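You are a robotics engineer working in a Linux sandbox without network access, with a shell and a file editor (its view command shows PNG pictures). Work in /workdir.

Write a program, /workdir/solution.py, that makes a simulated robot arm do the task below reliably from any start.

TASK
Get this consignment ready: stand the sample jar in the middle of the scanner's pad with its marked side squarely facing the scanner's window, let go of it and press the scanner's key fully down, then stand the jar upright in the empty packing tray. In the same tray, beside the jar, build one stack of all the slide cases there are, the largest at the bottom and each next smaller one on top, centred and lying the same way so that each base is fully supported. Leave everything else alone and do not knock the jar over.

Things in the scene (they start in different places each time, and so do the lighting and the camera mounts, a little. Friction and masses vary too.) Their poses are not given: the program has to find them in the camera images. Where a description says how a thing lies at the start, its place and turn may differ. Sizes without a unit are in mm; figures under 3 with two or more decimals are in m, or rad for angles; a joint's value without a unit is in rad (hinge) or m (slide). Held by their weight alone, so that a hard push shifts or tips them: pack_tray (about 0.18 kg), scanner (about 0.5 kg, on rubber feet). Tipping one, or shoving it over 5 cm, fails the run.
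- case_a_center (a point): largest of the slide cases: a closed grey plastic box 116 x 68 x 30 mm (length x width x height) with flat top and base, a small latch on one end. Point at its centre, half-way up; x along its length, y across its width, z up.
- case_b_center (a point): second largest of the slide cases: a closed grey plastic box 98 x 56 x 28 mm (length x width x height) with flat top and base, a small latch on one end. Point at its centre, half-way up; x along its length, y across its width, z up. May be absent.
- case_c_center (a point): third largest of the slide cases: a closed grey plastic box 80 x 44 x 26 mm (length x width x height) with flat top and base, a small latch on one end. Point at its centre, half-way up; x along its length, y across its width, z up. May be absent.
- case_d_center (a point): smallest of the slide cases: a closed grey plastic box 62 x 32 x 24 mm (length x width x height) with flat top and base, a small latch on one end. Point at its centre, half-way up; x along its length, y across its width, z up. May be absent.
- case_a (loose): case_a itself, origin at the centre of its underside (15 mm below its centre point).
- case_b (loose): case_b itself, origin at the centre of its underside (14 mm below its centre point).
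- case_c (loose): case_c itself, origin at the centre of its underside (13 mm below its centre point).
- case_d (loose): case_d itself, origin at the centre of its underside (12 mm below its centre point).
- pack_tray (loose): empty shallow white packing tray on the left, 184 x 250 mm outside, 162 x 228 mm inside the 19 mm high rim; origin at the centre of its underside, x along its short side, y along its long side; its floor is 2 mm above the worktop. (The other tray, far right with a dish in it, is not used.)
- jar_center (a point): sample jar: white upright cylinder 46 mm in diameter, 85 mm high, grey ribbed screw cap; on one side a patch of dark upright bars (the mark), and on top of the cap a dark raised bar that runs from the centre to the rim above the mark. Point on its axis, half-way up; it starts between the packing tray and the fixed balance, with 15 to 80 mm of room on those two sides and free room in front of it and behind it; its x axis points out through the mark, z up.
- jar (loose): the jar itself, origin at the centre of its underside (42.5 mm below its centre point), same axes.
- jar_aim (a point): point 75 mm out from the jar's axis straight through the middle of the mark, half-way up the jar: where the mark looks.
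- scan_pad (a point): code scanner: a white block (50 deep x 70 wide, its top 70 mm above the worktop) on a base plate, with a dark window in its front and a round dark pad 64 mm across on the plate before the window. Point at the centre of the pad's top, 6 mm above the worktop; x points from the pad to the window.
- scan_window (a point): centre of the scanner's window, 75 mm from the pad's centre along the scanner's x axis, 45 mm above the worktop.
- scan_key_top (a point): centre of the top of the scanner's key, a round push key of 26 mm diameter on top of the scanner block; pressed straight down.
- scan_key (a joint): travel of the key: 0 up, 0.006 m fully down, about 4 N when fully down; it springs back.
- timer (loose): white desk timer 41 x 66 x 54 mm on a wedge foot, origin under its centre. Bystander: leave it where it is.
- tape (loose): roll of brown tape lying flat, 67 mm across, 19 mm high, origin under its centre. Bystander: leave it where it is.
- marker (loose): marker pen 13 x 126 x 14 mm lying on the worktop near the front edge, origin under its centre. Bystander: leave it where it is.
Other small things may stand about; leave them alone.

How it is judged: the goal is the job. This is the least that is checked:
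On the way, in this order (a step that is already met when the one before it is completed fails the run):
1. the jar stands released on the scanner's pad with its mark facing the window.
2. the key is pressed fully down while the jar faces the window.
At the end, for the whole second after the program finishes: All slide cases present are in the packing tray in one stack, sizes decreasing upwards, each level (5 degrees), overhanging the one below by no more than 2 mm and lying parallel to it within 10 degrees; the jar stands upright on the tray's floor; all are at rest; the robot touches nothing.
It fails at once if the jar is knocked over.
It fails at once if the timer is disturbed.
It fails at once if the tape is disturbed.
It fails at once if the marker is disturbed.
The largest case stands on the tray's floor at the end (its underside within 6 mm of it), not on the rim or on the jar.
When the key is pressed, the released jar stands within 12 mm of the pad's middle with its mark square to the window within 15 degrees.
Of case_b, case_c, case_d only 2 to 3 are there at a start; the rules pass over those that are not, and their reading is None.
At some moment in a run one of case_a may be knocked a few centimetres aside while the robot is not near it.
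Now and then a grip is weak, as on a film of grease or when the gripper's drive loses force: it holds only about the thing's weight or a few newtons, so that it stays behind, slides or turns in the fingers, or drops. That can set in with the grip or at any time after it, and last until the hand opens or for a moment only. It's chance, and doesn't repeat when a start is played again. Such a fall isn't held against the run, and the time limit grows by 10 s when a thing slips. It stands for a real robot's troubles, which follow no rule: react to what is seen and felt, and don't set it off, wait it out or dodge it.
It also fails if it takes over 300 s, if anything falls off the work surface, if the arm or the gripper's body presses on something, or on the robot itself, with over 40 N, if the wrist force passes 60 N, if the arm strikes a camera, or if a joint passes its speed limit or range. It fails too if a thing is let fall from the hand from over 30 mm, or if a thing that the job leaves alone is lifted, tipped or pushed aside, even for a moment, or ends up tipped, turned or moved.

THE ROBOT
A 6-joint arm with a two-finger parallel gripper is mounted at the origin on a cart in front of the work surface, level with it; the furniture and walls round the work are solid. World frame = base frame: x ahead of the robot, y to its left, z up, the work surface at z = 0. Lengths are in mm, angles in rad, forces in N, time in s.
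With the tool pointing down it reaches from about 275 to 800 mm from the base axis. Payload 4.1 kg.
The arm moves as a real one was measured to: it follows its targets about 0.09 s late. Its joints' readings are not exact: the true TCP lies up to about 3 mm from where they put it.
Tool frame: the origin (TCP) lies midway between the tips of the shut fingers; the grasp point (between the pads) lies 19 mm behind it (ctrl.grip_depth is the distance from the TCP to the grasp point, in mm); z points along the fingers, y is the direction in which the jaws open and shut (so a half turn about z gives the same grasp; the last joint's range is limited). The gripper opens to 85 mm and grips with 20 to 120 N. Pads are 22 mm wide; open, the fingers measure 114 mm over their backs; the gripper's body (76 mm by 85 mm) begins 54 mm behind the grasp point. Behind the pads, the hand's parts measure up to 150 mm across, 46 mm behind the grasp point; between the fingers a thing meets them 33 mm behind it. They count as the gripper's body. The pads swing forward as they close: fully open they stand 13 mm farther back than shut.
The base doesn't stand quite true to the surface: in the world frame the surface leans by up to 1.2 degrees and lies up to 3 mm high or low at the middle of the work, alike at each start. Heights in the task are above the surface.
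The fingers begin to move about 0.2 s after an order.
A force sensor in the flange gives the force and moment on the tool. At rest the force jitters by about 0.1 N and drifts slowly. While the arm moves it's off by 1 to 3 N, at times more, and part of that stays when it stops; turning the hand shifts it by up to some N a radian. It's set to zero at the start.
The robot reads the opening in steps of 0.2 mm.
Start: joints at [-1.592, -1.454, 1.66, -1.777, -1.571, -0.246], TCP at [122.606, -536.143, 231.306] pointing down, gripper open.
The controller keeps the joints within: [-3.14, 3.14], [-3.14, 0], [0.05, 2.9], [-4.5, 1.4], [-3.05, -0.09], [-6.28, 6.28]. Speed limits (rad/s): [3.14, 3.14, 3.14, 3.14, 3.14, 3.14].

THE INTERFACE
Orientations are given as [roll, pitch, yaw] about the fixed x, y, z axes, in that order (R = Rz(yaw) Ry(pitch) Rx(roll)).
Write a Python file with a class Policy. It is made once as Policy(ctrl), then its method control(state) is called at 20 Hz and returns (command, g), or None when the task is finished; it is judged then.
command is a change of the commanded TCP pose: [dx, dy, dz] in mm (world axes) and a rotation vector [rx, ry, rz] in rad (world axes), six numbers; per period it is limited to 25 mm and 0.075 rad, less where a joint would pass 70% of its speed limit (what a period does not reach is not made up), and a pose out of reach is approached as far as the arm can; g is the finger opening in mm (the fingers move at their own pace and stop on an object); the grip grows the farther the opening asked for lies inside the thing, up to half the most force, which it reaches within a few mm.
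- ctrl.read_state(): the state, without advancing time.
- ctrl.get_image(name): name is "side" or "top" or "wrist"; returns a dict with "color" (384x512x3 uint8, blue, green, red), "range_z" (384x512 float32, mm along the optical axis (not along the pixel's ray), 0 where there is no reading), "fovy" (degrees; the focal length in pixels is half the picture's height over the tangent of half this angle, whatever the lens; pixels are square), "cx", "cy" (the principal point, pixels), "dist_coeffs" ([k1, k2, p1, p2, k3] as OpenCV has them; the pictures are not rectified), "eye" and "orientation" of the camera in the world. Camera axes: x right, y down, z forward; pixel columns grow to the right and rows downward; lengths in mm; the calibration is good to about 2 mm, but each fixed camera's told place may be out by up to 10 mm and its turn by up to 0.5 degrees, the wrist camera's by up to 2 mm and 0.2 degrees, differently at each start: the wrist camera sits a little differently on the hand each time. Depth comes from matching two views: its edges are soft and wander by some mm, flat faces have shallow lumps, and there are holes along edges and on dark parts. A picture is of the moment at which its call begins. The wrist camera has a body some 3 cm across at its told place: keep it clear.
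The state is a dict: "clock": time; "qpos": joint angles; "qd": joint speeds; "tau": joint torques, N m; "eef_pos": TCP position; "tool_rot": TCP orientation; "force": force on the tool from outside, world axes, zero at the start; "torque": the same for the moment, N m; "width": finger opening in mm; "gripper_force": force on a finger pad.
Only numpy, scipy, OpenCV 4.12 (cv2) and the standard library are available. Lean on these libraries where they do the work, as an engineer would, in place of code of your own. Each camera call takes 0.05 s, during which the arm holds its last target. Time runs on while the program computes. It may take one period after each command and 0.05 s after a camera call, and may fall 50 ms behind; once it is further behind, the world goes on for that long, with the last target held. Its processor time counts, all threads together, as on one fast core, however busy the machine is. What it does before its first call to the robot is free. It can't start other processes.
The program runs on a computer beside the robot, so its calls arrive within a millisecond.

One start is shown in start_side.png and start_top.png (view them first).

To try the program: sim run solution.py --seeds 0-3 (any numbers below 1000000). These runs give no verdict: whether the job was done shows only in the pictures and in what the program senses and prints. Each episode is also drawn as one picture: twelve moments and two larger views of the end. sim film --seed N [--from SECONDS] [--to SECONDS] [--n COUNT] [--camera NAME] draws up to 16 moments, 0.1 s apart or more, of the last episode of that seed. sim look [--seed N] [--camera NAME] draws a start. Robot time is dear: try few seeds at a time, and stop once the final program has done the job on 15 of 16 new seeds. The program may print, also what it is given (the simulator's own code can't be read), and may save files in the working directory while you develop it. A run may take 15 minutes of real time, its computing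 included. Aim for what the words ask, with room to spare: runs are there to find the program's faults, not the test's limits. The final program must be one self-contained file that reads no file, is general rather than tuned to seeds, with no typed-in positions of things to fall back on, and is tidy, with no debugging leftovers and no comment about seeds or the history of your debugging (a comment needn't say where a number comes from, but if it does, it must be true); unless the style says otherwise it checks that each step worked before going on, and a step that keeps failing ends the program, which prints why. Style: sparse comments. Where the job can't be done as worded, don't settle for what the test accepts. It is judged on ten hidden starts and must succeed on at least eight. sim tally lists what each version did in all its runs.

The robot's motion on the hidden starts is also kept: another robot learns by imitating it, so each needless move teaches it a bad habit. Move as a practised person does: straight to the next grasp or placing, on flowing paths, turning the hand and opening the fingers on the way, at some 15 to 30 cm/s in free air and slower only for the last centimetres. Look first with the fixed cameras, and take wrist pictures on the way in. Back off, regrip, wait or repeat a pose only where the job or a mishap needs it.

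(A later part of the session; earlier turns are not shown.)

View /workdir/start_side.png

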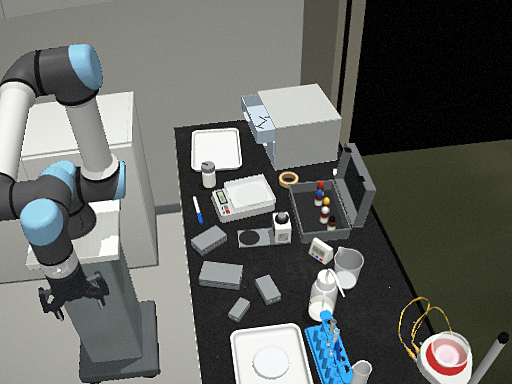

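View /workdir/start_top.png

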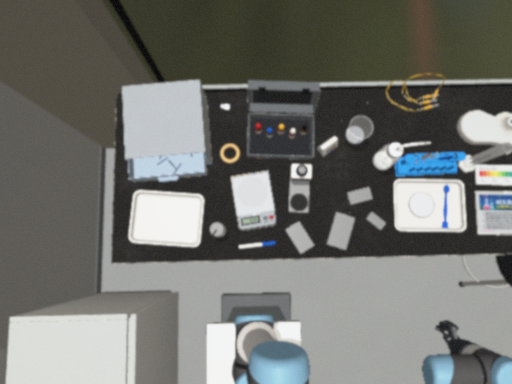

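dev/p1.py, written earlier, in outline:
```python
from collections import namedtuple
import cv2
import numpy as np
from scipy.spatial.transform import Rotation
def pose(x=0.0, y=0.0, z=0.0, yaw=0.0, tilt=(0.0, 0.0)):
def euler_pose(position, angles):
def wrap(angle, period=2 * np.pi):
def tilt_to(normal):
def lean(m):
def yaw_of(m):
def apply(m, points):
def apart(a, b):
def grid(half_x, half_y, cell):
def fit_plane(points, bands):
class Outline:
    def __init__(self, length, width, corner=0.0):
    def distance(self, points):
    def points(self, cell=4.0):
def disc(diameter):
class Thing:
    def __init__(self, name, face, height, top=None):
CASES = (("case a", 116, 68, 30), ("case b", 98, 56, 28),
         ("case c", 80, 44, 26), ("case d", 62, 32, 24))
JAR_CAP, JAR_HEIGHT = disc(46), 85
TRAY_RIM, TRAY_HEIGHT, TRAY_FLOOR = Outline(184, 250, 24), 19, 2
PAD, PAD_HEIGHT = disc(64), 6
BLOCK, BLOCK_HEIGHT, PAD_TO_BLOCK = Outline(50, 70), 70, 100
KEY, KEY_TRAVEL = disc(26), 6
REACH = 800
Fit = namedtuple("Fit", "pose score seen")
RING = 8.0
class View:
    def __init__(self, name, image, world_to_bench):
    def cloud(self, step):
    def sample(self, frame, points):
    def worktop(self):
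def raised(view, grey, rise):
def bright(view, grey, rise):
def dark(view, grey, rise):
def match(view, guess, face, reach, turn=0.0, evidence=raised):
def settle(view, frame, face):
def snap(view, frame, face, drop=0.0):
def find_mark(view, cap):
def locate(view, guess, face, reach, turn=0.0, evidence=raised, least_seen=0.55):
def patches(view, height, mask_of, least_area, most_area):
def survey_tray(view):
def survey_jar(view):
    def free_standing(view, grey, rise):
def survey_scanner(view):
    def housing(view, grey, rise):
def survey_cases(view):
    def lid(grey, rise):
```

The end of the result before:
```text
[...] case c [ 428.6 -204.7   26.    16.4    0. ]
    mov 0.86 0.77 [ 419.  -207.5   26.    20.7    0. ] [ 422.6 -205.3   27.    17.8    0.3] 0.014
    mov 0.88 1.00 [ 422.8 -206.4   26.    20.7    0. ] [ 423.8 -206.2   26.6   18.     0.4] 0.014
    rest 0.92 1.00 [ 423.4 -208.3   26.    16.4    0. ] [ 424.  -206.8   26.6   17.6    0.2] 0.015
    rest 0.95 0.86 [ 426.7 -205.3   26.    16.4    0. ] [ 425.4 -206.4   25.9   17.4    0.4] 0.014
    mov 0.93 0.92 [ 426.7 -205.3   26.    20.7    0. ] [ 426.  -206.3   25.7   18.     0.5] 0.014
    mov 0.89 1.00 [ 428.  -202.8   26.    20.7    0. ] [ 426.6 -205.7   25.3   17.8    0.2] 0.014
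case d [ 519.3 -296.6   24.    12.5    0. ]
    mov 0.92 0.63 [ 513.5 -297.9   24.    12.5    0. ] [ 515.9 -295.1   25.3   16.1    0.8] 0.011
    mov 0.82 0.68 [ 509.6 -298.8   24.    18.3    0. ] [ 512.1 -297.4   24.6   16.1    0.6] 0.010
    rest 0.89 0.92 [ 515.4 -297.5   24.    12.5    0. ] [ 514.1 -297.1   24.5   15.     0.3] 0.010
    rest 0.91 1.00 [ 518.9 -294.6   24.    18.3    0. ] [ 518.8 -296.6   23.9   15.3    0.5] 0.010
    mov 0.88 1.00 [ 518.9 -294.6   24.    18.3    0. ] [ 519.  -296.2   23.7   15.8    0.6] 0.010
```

```bash
cd /workdir/dev; cat > p2.py <<'E'


def survey_obstacles(view, loose):
    """Top points of everything within reach that stands on the worktop, except the loose things."""
    points, grey = view.cloud(1)
    keep = (points[:, 2] > np.where(grey > np.percentile(view.grey, 20) + 25, 8, 20)) & (points[:, 2] < 400)
    points = points[keep & (points[:, 0] > 250) & (np.hypot(*points[:, :2].T) < REACH + 150)]
    for thing in loose:
        points = points[thing.face.distance(apply(np.linalg.inv(thing.top), points)) > 10]
    points = points[np.argsort(-points[:, 2])]
    cells = np.rint(points[:, :2] / 5).astype(int)
    return points[np.unique(cells[:, 0] * 1000 + cells[:, 1], return_index=True)[1]]


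def find_in_hand(view, hand, thing, expected, width):
    """Pose of the held thing in the hand's frame, or None."""
    points = apply(np.linalg.inv(hand), view.cloud(4)[0])
    x, y, z = points.T
    between = (np.abs(y) < width / 2 - 6) & (np.abs(x) < thing.face.radius + 15) & (z > -25) & (z < 55)
    guess = hand @ expected
    top = locate(view, guess, thing.face, 8, least_seen=0.25)
    if top is None and between.sum() > 40:
        plane = main_plane(points[between], 0.9)
        if plane is not None:
            top = locate(view, hand @ plane @ pose(yaw=yaw_of(expected)), thing.face, 40, least_seen=0.25)
    return None if top is None else np.linalg.inv(hand) @ top


def main_plane(points, most_lean):
    """Pose of the plane, leaning no more than given, that holds most of the points."""
    rng = np.random.default_rng(0)
    points = points[rng.permutation(len(points))[:1500]]
    a, b, c = points[rng.integers(len(points), size=(3, 150))]
    normals = np.cross(b - a, c - a)
    normals /= np.linalg.norm(normals, axis=1, keepdims=True) + 1e-9
    near = np.abs(normals @ points.T - np.sum(normals * a, 1, keepdims=True)) < 1.5
    near[np.abs(normals[:, 2]) < np.cos(most_lean)] = False
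    inliers = points[near[np.argmax(near.sum(1))]]
    return fit_plane(inliers, [1.5, 1.5]) if len(inliers) > 30 else None


# ---------------------------------------------------------------- the hand and its motion

PERIOD = 0.05
SPEED, CLIMB, TURN_RATE, ACCELERATION = 280.0, 220.0, 1.25, 1000.0
TOOL_TO_HAND = np.diag([1.0, -1.0, -1.0, 1.0])
FULLY_OPEN = 85.0


def tip_setback(opening):
    """How far the finger tips stand behind the TCP, as the 57 mm links swing out."""
    return 57 * (0.9956 - np.sqrt(1 - (opening / 114 - 0.094) ** 2))


def hand_parts(opening):
    """Boxes round fingers, knuckles, body and camera: x from, x to, half width, underside."""
    tips, half = tip_setback(opening), opening / 2
    return [(-11, 11, half + 14.5, tips), (-19, 19, half + 33, tips + 40),
            (-43, 43, 45, 68), (-19, 19, 75, 78), (40, 92, 26, 122)]


def headroom(hand, parts, obstacles, margin):
    """Least gap between the parts' undersides and the obstacles within `margin` of their sides."""
    x, y, z = apply(np.linalg.inv(hand), obstacles).T
    y = np.abs(y)
    return min(bottom - z[(x > x0 - margin) & (x < x1 + margin) & (y < half + margin)].max(initial=-1e3)
               for x0, x1, half, bottom in parts)


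def to_vector(m, near_yaw):
    yaw = near_yaw + wrap(yaw_of(m) - near_yaw)
    return np.r_[m[:3, 3], yaw if abs(yaw) < 4.8 else wrap(yaw), tilt_to(m[:3, 2])]


def to_pose(vector):
    return pose(*vector[:4], vector[4:])


class Stroke:
    """A displacement [x, y, z, yaw, tilt] at steady speed between two smooth ramps."""

    def __init__(self, delta, start, speed=SPEED, ramp=0.45, least_time=0.0):
        length = max(np.linalg.norm(delta[:3]), np.linalg.norm(delta[3:]) * speed / TURN_RATE)
        self.delta, self.start = delta, start
        self.ramp = np.clip(np.sqrt(1.5 * length / ACCELERATION), min(0.12, ramp), ramp)
        self.span = max(length / speed, self.ramp, least_time - self.ramp)
        self.end = start + self.span + self.ramp

    def progress(self, time):
        def run_up(t):
            u = np.clip(t / self.ramp, 0, 1)
            return self.ramp * (u ** 3 - u ** 4 / 2) + np.maximum(t - self.ramp, 0)

        return (run_up(time - self.start) - run_up(time - self.start - self.span)) / self.span


def vertical(dz):
    return np.array([0, 0, dz, 0, 0, 0.0])


class Motion:
    """The hand's path: a sum of strokes that overlap in time, and so round its corners."""

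    def __init__(self, origin):
        self.origin, self.strokes, self.time = origin, [], 0.0

    def at(self, time):
        still = np.multiply.outer(np.ones_like(time), self.origin)
        return sum((np.multiply.outer(s.progress(time), s.delta) for s in self.strokes), still)

    @property
    def goal(self):
        return sum((s.delta for s in self.strokes), self.origin)

    @property
    def end(self):
        return max([s.end for s in self.strokes] + [self.time])

    def add(self, stroke):
        self.strokes.append(stroke)
        return stroke

    def advance(self, seconds):
        self.time += seconds
        self.origin = sum((s.delta for s in self.strokes if s.end <= self.time), self.origin)
        self.strokes = [s for s in self.strokes if s.end > self.time]

    def brake(self, seconds):
        here = self.at(self.time)
        velocity = (self.at(self.time + 0.01) - here) / 0.01
        coast = Stroke(velocity * seconds, self.time - seconds)
        coast.ramp = coast.span = seconds
        coast.end = self.time + seconds
        self.origin, self.strokes = here - coast.delta / 2, [coast]

    def arc(self, target, shares, least_heights):
        """Rise, cross and sink to a target, no lower than given at each share of the way."""
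        start = self.goal
        level = (target - start) * [1, 1, 0, 1, 1, 1]
        way = Stroke(level, 0).span * SPEED if np.abs(level).max() > 0.05 else 0.0
        peak = max(least_heights.max() if way else -np.inf, start[2], target[2])
        self.add(Stroke(vertical(peak - start[2]), self.time, CLIMB, 0.35))
        times = self.time + np.arange(0, 12, PERIOD / 2)
        heights = self.at(times)[:, 2]

        def clears(cross, heights):
            share = cross.progress(times)
            moving = (share * way > 1) & ((1 - share) * way > 1)
            return np.all(heights[moving] > np.interp(share[moving], shares, least_heights) - 1)

        cross = Stroke(level, self.time)
        while not clears(cross, heights):
            cross = Stroke(level, cross.start + PERIOD / 2)
        drop, begin = vertical(target[2] - peak), cross.start
        while True:
            sink = Stroke(drop, begin, CLIMB, 0.35, least_time=cross.end - begin)
            if clears(cross, heights + sink.progress(times) * drop[2]):
                break
            begin += PERIOD
        return max(self.add(cross).end, self.add(sink).end - 0.1)


class Mishap(Exception):
    """A step went wrong and may be tried again."""


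class Slip(Mishap):
    """The held thing moved in the fingers or left them."""


class GiveUp(Exception):
    """The job can't go on."""


Load = namedtuple("Load", "thing in_hand width")


class Arm:
    """Moves, grips and looks. Methods that take time are generators of commands."""

    def __init__(self, ctrl, state):
        self.ctrl, self.state, self.clock = ctrl, state, state["clock"]
        self.world_to_bench = np.eye(4)
        self.commanded = self.hand
        self.motion = Motion(to_vector(self.hand, 0.0))
        self.opening, self.load = FULLY_OPEN, None
        self.resting = 0

    @property
    def hand(self):
        return self.world_to_bench @ euler_pose(self.state["eef_pos"], self.state["tool_rot"]) @ TOOL_TO_HAND

    @property
    def time(self):
        return self.motion.time

    def level(self, worktop):
        """Lay the bench frame into a measured worktop without a jolt."""
        before = self.motion.at(self.time)
        change = np.linalg.inv(worktop)
        jump = to_vector(change @ to_pose(before), before[3]) - before
        self.world_to_bench = change @ self.world_to_bench
        self.motion.origin = self.motion.origin + jump
        self.motion.add(Stroke(-jump, self.time, least_time=0.7))

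    def tick(self, lead=0.0):
        clock = self.ctrl.read_state()["clock"]
        self.motion.advance(np.clip(clock - self.clock, PERIOD, 2 * PERIOD))
        self.clock = clock
        bench_to_world = np.linalg.inv(self.world_to_bench)
        target = bench_to_world @ to_pose(self.motion.at(self.time + lead))
        shift = target[:3, 3] - self.commanded[:3, 3]
        turn = Rotation.from_matrix(target[:3, :3] @ self.commanded[:3, :3].T).as_rotvec()
        length, angle = np.linalg.norm(shift), np.linalg.norm(turn)
        swing = angle + length / np.hypot(*target[:2, 3])
        # The controller drops what a period can't reach, so each step stays inside its limits.
        step = np.r_[shift, turn] / max(1.0, length / 24, angle / 0.073, swing / 0.105)
        self.commanded[:3, 3] += step[:3]
        self.commanded[:3, :3] = Rotation.from_rotvec(step[3:]).as_matrix() @ self.commanded[:3, :3]
        self.state = yield step, self.opening
        if self.load and self.state["width"] < self.load.width - 6:
            raise Slip(f"the {self.load.thing.name} left the fingers")

    def until(self, time):
        while self.time < time - 1e-6:
            yield from self.tick()

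    def look(self):
        """Take a wrist picture, half a step ahead since the target stands still meanwhile."""
        yield from self.tick(lead=PERIOD / 2)
        return View("wrist", self.ctrl.get_image("wrist"), self.world_to_bench)

    def parts(self):
        if not self.load:
            return hand_parts(max(self.opening, self.state["width"]))
        thing, in_hand, width = self.load
        x, y, z = apply(in_hand, np.vstack([thing.face.rim, thing.face.rim - [0, 0, thing.height]])).T
        return hand_parts(width) + [(x.min() - 3, x.max() + 3, np.abs(y).max(), z.min())]

    def travel(self, goal, obstacles, straight_up=0.0):
        """Set off for a pose on an arc over the obstacles; returns the time of arrival."""
        start = self.motion.goal
        target = to_vector(goal, start[3])
        way = np.linalg.norm((target - start)[:2]) + 60 * np.linalg.norm((target - start)[3:])
        low, high = np.minimum(start, target)[:2] - 125, np.maximum(start, target)[:2] + 125
        obstacles = obstacles[np.all((obstacles[:, :2] > low) & (obstacles[:, :2] < high), 1)]
        parts = self.parts()
        shares = np.linspace(0, 1, int(way / 15) + 2)
        heights = []
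        for share in shares:
            on_way = start + (target - start) * share
            from_end = way * min(share, 1 - share)
            gap = headroom(to_pose(on_way), parts, obstacles, min(22, 3 + 0.4 * from_end))
            gap = min(gap, on_way[2] + min(part[3] for part in parts))
            heights.append(on_way[2] - gap + min(32, 12 + 0.3 * from_end))
        heights[0] = max(heights[0], start[2] + straight_up)
        return self.motion.arc(target, shares, np.array(heights))

    def correct(self, goal):
        """Blend a change of goal into the motion; returns its size and when it is complete."""
        delta = to_vector(goal, self.motion.goal[3]) - self.motion.goal
        size = np.linalg.norm(delta[:2]) + 40 * np.linalg.norm(delta[3:])
        return size, self.motion.add(Stroke(delta, self.time, 0.6 * SPEED, least_time=0.3)).end

    def glide(self, goal, speed=CLIMB):
        delta = to_vector(goal, self.motion.goal[3]) - self.motion.goal
        return self.motion.add(Stroke(delta, self.time, speed, 0.35)).end

    def feel_down(self, depth, speed, force):
        """Creep down until the push from below has grown by `force`; returns the growth."""
        readings = [self.state["force"][2]]
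        end = self.motion.add(Stroke(vertical(-depth), self.time, speed, 0.1)).end
        while self.time < end + 0.15:
            yield from self.tick()
            readings.append(self.state["force"][2])
            growth = readings[-1] - np.median(readings[:-1])
            if growth > force:
                break
        self.motion.brake(0.02)
        return growth

    def fingers(self, opening, timeout=1.5):
        """Order an opening and wait until the fingers have reached it or stopped on something."""
        self.opening = opening
        end, widths = self.time + timeout, [self.state["width"]]
        while self.time < end and abs(widths[-1] - opening) > 2:
            yield from self.tick()
            widths.append(self.state["width"])
            if opening < widths[-1] and self.state["gripper_force"] > 35 and abs(widths[-1] - widths[-2]) < 0.5:
                break


# ---------------------------------------------------------------- the job

HOVER = 32.0
JAR_SPOT, STACK_SPOT = 72.0, -42.0
TRIES = 5


class Job:
    def __init__(self, ctrl, state):
        self.ctrl, self.arm = ctrl, Arm(ctrl, state)
        self.overhead = np.eye(4)
        self.levelled = self.registered = False

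    def run(self):
        self.survey()
        yield from self.scan()
        yield from self.attempt("pack the jar", self.pack_jar)
        for index, case in enumerate(self.cases):
            yield from self.attempt(f"stack {case.name}", self.stack, index)
        yield from self.arm.until(self.arm.motion.end + 0.1)

    def attempt(self, what, step, *arguments):
        for _ in range(TRIES):
            try:
                return (yield from step(*arguments))
            except Mishap as mishap:
                print(f"{self.arm.state['clock']:.1f} s: {mishap}")
                reason = mishap
                yield from self.recover()
        raise GiveUp(f"could not {what}: {reason}")

    def recover(self):
        arm = self.arm
        arm.motion.brake(0.25)
        arm.load = None
        yield from arm.until(arm.time + 2)
        yield from arm.look()
        raise GiveUp("no recovery")

    def survey(self):
        view = View("top", self.ctrl.get_image("top"), np.eye(4))
        self.overhead = np.linalg.inv(view.worktop())
        view.pose = self.overhead @ view.pose
        self.tray, cap, scanner = survey_tray(view), survey_jar(view), survey_scanner(view)
        self.cases = survey_cases(view)
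        self.jar = Thing("jar", JAR_CAP, JAR_HEIGHT, cap)
        self.pad, self.key = scanner
        self.fixed = survey_obstacles(view, [self.jar] + self.cases)

    def register(self, shift):
        """Move all that the top camera found to where the wrist camera sees it."""
        self.overhead = shift @ self.overhead
        self.tray, self.pad, self.key = shift @ self.tray, shift @ self.pad, shift @ self.key
        self.fixed = apply(shift, self.fixed)
        for case in self.cases:
            case.top = shift @ case.top
        self.registered = True

    def obstacles(self, *ignored):
        loose = [thing for thing in [self.jar] + self.cases if thing not in ignored]
        return np.vstack([self.fixed] + [apply(thing.top, thing.face.points()) for thing in loose])

    def crowding(self, hand, opening, *ignored):
        """A cost for the hand standing near or in things."""
        obstacles = self.obstacles(*ignored)
        obstacles = obstacles[np.hypot(*(obstacles[:, :2] - hand[:2, 3]).T) < 130]
        parts = hand_parts(opening)
        return sum(cost for margin, cost in ((12, 0.3), (8, 0.5), (5, 1.5), (2, 5), (-1, 20))
                   if headroom(hand, parts, obstacles, margin) < margin / 2 + 1)

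    def sight(self, view, thing, reach=25, turn=0.3):
        """Update a thing's pose from a wrist picture; returns whether it was seen."""
        top = locate(view, thing.top, thing.face, reach, turn)
        if top is not None and thing is self.jar:
            top = find_mark(view, top)
        if top is None:
            return False
        if lean(top) < 0.04:
            top = pose(*top[:3, 3], yaw_of(top))
        if not self.registered:
            self.register(pose(*(top - thing.top)[:2, 3]))
        thing.top = top
        return True

    def check_load(self, view):
        arm = self.arm
        thing, expected, width = arm.load
        in_hand = find_in_hand(view, arm.hand, thing, expected, width)
        if in_hand is not None and thing is self.jar:
            marked = find_mark(view, arm.hand @ in_hand)
            if marked is not None:
                in_hand = np.linalg.inv(arm.hand) @ marked
        if in_hand is not None:
            arm.load = Load(thing, in_hand, width)
        return in_hand is not None

    def approach(self, aim, hover, see, name, straight_up=0.0):
        """Fly to above a pose that pictures taken on the way in keep correcting."""
        arm = self.arm

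        def above():
            return aim() @ pose(z=hover)

        ignored = [arm.load.thing] if arm.load else []
        arrival = arm.travel(above(), self.obstacles(*ignored), straight_up)
        if not self.levelled:
            yield from arm.until(arrival - 1.4)
            worktop = (yield from arm.look()).worktop()
            if worktop is not None:
                arm.level(worktop)
                self.levelled = True
        moments = np.arange(arrival - 0.35, arm.time + 0.2, -0.45)[::-1]
        for moment in moments[:-1] if arm.load else moments[-2:-1]:
            yield from arm.until(moment)
            view = yield from arm.look()
            if arm.load:
                self.check_load(view)
            if arrival - moment < 1.0 and see(view):
                arrival = max(arrival, arm.correct(above())[1])
        misses = 0
        for _ in range(8):
            yield from arm.until(arrival - 0.35)
            view = yield from arm.look()
            if arm.load:
                self.check_load(view)
            if see(view):
                size, end = arm.correct(above())
                arrival = max(arrival, end)
                if size < 6:
                    yield from arm.until(arrival - 0.3)
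                    return
                arrival += 0.1
            else:
                misses += 1
                arrival = arm.time + 0.45
                if misses > 3:
                    break
        raise Mishap(f"the {name} is not where it was")

    def pick(self, thing, grasp, opening):
        """Grip a thing with the hand at `grasp` in the thing's frame."""
        arm = self.arm
        arm.opening = opening
        yield from self.approach(lambda: thing.top @ grasp, HOVER - grasp[2, 3],
                                 lambda view: self.sight(view, thing), thing.name)
        yield from arm.fingers(opening)
        yield from arm.until(arm.glide(thing.top @ grasp) - 0.15)
        yield from arm.fingers(thing.face.width - 15)
        width = arm.state["width"]
        if abs(width - thing.face.width) > 5:
            raise Mishap(f"missed the {thing.name}")
        arm.load = Load(thing, np.linalg.inv(grasp), width)

    def put(self, spot, see, name):
        """Carry the load until its top is at `spot()`, set it down by touch and let go."""
        arm = self.arm
        thing = arm.load.thing

        def aim():
            return spot() @ np.linalg.inv(arm.load.in_hand)

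        yield from self.approach(aim, 25, see, name, straight_up=arm.load.in_hand[2, 3] + 3)
        yield from arm.until(arm.glide(pose(z=3) @ aim()) - 0.15)
        yield from arm.feel_down(8, 10, 3)
        thing.top = arm.hand @ arm.load.in_hand
        depth = arm.load.in_hand[2, 3]
        arm.load = None
        yield from arm.fingers(thing.face.width + 14)
        arm.glide(to_pose(arm.motion.goal + vertical(depth + 15)))
        yield from arm.until(arm.time + 0.15)
        if not self.sight((yield from arm.look()), thing):
            raise Mishap(f"the {thing.name} did not stay where it was put")

    def jar_grasp(self, turn):
        """The grasp of the cap that has room, and that suits a turn of the jar afterwards."""
        top, now = self.jar.top, self.arm.motion.goal[3]
        opening = JAR_CAP.width + 18

        def cost(yaw):
            hand = pose(*top[:2, 3], top[2, 3] - 30, yaw)
            turning = abs(yaw - now) if apart(top, self.arm.hand) < 200 else 0
            return self.crowding(hand, opening, self.jar) + turning + 0.3 * max(abs(yaw), abs(yaw + turn))

        yaw = min(now + np.radians(np.arange(-180, 181, 15)), key=cost)
        return pose(z=-30, yaw=yaw - yaw_of(top)), opening

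    def case_grasp(self, case):
        now = self.arm.motion.goal[3]
        options = []
        for flip in (0, np.pi):
            for shift in (0, -12, 12):
                for spare in (16, 10):
                    grasp = pose(shift, 0, 5 - case.height - tip_setback(case.face.width), flip)
                    hand, opening = case.top @ grasp, case.face.width + spare
                    turning = abs(wrap(yaw_of(hand) - now)) + abs(wrap(yaw_of(hand) - yaw_of(self.tray)))
                    cost = self.crowding(hand, opening, case) + 0.3 * turning + abs(shift) / 8 + (16 - spare) / 10
                    options.append((cost, grasp, opening))
        return min(options, key=lambda option: option[0])[1:]

    def see_pad(self, view):
        pad = locate(view, self.pad, PAD, 12, evidence=dark, least_seen=0.3)
        if pad is not None:
            self.key = pose(*(pad - self.pad)[:2, 3]) @ self.key
            self.pad = pad
        return True

    def see_key(self, view):
        key = locate(view, self.key, KEY, 8)
        if key is not None:
            self.key = key
        return True

    def scan(self):
        yield from self.attempt("stand the jar on the pad", self.present_jar)
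        yield from self.attempt("press the key", self.press_key)

    def present_jar(self):
        turn = wrap(yaw_of(self.pad) - yaw_of(self.jar.top))
        yield from self.pick(self.jar, *self.jar_grasp(turn))
        yield from self.put(lambda: self.pad @ pose(z=JAR_HEIGHT), self.see_pad, "pad")

    def press_key(self):
        arm = self.arm
        yaw = arm.motion.goal[3]

        def aim():
            return pose(*self.key[:3, 3], yaw)

        yield from arm.until(arm.motion.end - 0.3)
        arm.opening = 0.0
        yield from self.approach(aim, 25, self.see_key, "key")
        yield from arm.fingers(0.0)
        yield from arm.until(arm.glide(pose(z=-1) @ aim()) - 0.15)
        yield from arm.feel_down(12, 6, 7)
        yield from arm.until(arm.time + 0.3)

    def pack_jar(self):
        arm = self.arm
        yield from self.pick(self.jar, *self.jar_grasp(0.0))
        place = apply(self.tray, np.array([0, JAR_SPOT, TRAY_FLOOR - TRAY_HEIGHT + JAR_HEIGHT]))
        now, to_hand = arm.motion.goal[3], np.linalg.inv(arm.load.in_hand)

        def cost(yaw):
            hand = pose(*place[:2], place[2] + to_hand[2, 3], yaw)
            return self.crowding(hand, JAR_CAP.width + 14, self.jar) + 0.2 * abs(yaw - now)

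        yaw = min(now + np.radians(np.arange(-180, 181, 15)), key=cost)
        yield from self.put(lambda: pose(*place, yaw + yaw_of(arm.load.in_hand)), lambda view: True, "tray")

    def stack(self, index):
        arm, case = self.arm, self.cases[index]
        yield from self.pick(case, *self.case_grasp(case))
        below = self.cases[index - 1] if index else None
        floor = self.tray @ pose(0, STACK_SPOT, TRAY_FLOOR - TRAY_HEIGHT)

        def spot():
            base = below.top if below else floor
            heading = yaw_of(self.tray) + yaw_of(arm.load.in_hand)
            return pose(*base[:2, 3], base[2, 3] + case.height, heading + wrap(yaw_of(base) - heading, np.pi))

        yield from self.put(spot, lambda view: below is None or self.sight(view, below), "stack")


class Policy:
    def __init__(self, ctrl):
        self.ctrl, self.steps = ctrl, None

    def control(self, state):
        try:
            if self.steps is None:
                self.job = Job(self.ctrl, state)
                self.steps = self.job.run()
                return next(self.steps)
            return self.steps.send(state)
        except StopIteration:
            print("Done.")
        except GiveUp as reason:
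            print(f"Stopped: {reason}")
        return None
E
cat > hook.py <<'E'


# ---- development recording
import pickle, time as _time, traceback
np.set_printoptions(suppress=True, precision=1, linewidth=200)
def _d(m): return None if m is None else np.r_[m[:3,3],np.degrees([yaw_of(m),lean(m)])]
_ev=[]; _now=[0]
def _wrapf(name, show):
    f=globals()[name]
    def g(*a,**k):
        t=_time.process_time(); r=f(*a,**k); _ev.append((_now[0],name,show(a,r)+' %.0fms'%(1e3*(_time.process_time()-t)))); return r
    globals()[name]=g
_wrapf('match',lambda a,r:'L%d score %.2f seen %.2f'%(a[2].length,r.score,r.seen))
_wrapf('locate',lambda a,r:'L%d %s'%(a[2].length,_d(r)))
_wrapf('find_in_hand',lambda a,r:'%s %s'%(a[2].name,_d(r)))
_wrapf('find_mark',lambda a,r:'%s'%(_d(r)))
class _Ctrl:
    def __init__(s,c): s.c=c; s.ims=[]; s.grip_depth=c.grip_depth
    def read_state(s): return s.c.read_state()
    def get_image(s,n):
        st=s.c.read_state(); im=s.c.get_image(n); arm=s.p.job.arm
        s.ims.append(dict(im,name=n,st=st,B=arm.world_to_bench.copy(),load=arm.load and arm.load.thing.name)); return im
_P=Policy
class Policy(_P):
    def __init__(s,ctrl):
        super().__init__(_Ctrl(ctrl)); s.ctrl.p=s; s.log=[]; s.id=None
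    def control(s,st):
        _now[0]=st['clock']; t=_time.process_time()
        try: r=super().control(st)
        except Exception: traceback.print_exc(file=__import__('sys').stdout); r=None
        g=s.steps; stack=[]
        while g is not None and hasattr(g,'gi_yieldfrom'): stack.append(g.gi_code.co_name); g=g.gi_yieldfrom
        a=s.job.arm
        s.log.append(dict(st=st,cmd=r,where='/'.join(stack[1:-1]),cpu=_time.process_time()-t,hand=a.hand,tgt=a.motion.at(a.time),load=a.load and a.load.thing.name))
        if r is None or st['clock']>150:
            s.ctrl.get_image('top'); s.ctrl.get_image('side'); s.ctrl.get_image('wrist')
            name='r%d'%(_time.time_ns()//1000%10**10)
            pickle.dump((s.log,s.ctrl.ims,_ev),open('/workdir/data/%s.pkl'%name,'wb')); print('REC',name)
            j=s.job
            for t in [j.jar]+j.cases: print(t.name,_d(np.linalg.inv(j.tray)@t.top))
            return None
        return r
E
cat > mk.sh <<'E'
cd /workdir/dev; cat p1.py p2.py > ../solution.py; cat ../solution.py hook.py > trial.py
E
cat > show.py <<'E'
import pickle,sys,numpy as np
from p1 import yaw_of
np.set_printoptions(suppress=True,precision=1,linewidth=200,floatmode='fixed')
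log,ims,ev=pickle.load(open('/workdir/data/%s.pkl'%sys.argv[1],'rb'))
t0,t1=(float(a) for a in sys.argv[2:4]); mode=sys.argv[4] if len(sys.argv)>4 else 'se'
rows=[]
if 's' in mode:
  for l in log:
    s=l['st']; rows.append((s['clock'],'%s %4.0f F%s w%.1f g%.0f gf%.0f %s %s'%(l['hand'][:3,3],np.degrees(yaw_of(l['hand'])),s['force'],s['width'],l['cmd'][1] if l['cmd'] else -1,s['gripper_force'],'/'.join(l['where'].split('/')[-3:]),'cpu%.0f'%(l['cpu']*1e3) if l['cpu']>.03 else '')))
if 'e' in mode: rows+=[(t+.001,'      * %s %s'%(n,x)) for t,n,x in ev]
for t,x in sorted(rows,key=lambda r:r[0]):
    if t0<=t<=t1: print('%.2f'%t,x)
E
sh mk.sh; cd ..; time sim run dev/trial.py --seeds 0-1
```

```text
seed 0: ran (33.93 s, 0.12 s of it while the program computed)
  peaks (forces smoothed over 0.04 s; joint_speed as a share of its limit): {'wrist_N': 13.33, 'joint_speed': 0.39}
  printed:
    30.4 s: the stack is not where it was
    Stopped: no recovery
    REC r1949093357
    jar [ 0.7 71.9 68.  -8.7  0. ]
    case a [  -0.6  -42.2   13.5 -179.9    0. ]
    case b [ 216.7 -669.2    9.7   39.1    0. ]
    case c [  13.4 -538.5    7.    25.2    0. ]
    case d [ 117.1 -615.3    5.    21.4    0. ]
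seed 1: ran (32.05 s, 0.2 s of it while the program computed)
  peaks (forces smoothed over 0.04 s; joint_speed as a share of its limit): {'wrist_N': 15.72, 'joint_speed': 0.47}
  printed:
    28.4 s: the stack is not where it was
    Stopped: no recovery
    REC r1945918684
    jar [ 2.  70.5 68.1  8.9  0. ]
    case a [ -2.7 -41.8  13.1   0.6   0. ]
    case b [-125.2 -714.8    9.2   48.7    0. ]
    case c [ -18.3 -652.7    7.   107.7    0. ]
    case d [-142.3 -477.9    5.    32.7    0. ]
seed 0 drawn, picture: /workdir/pics/film_28_0.png
seed 1 drawn, picture: /workdir/pics/film_28_1.png
2 run

real	0m46.987s
user	0m0.022s
sys	0m0.011s
```

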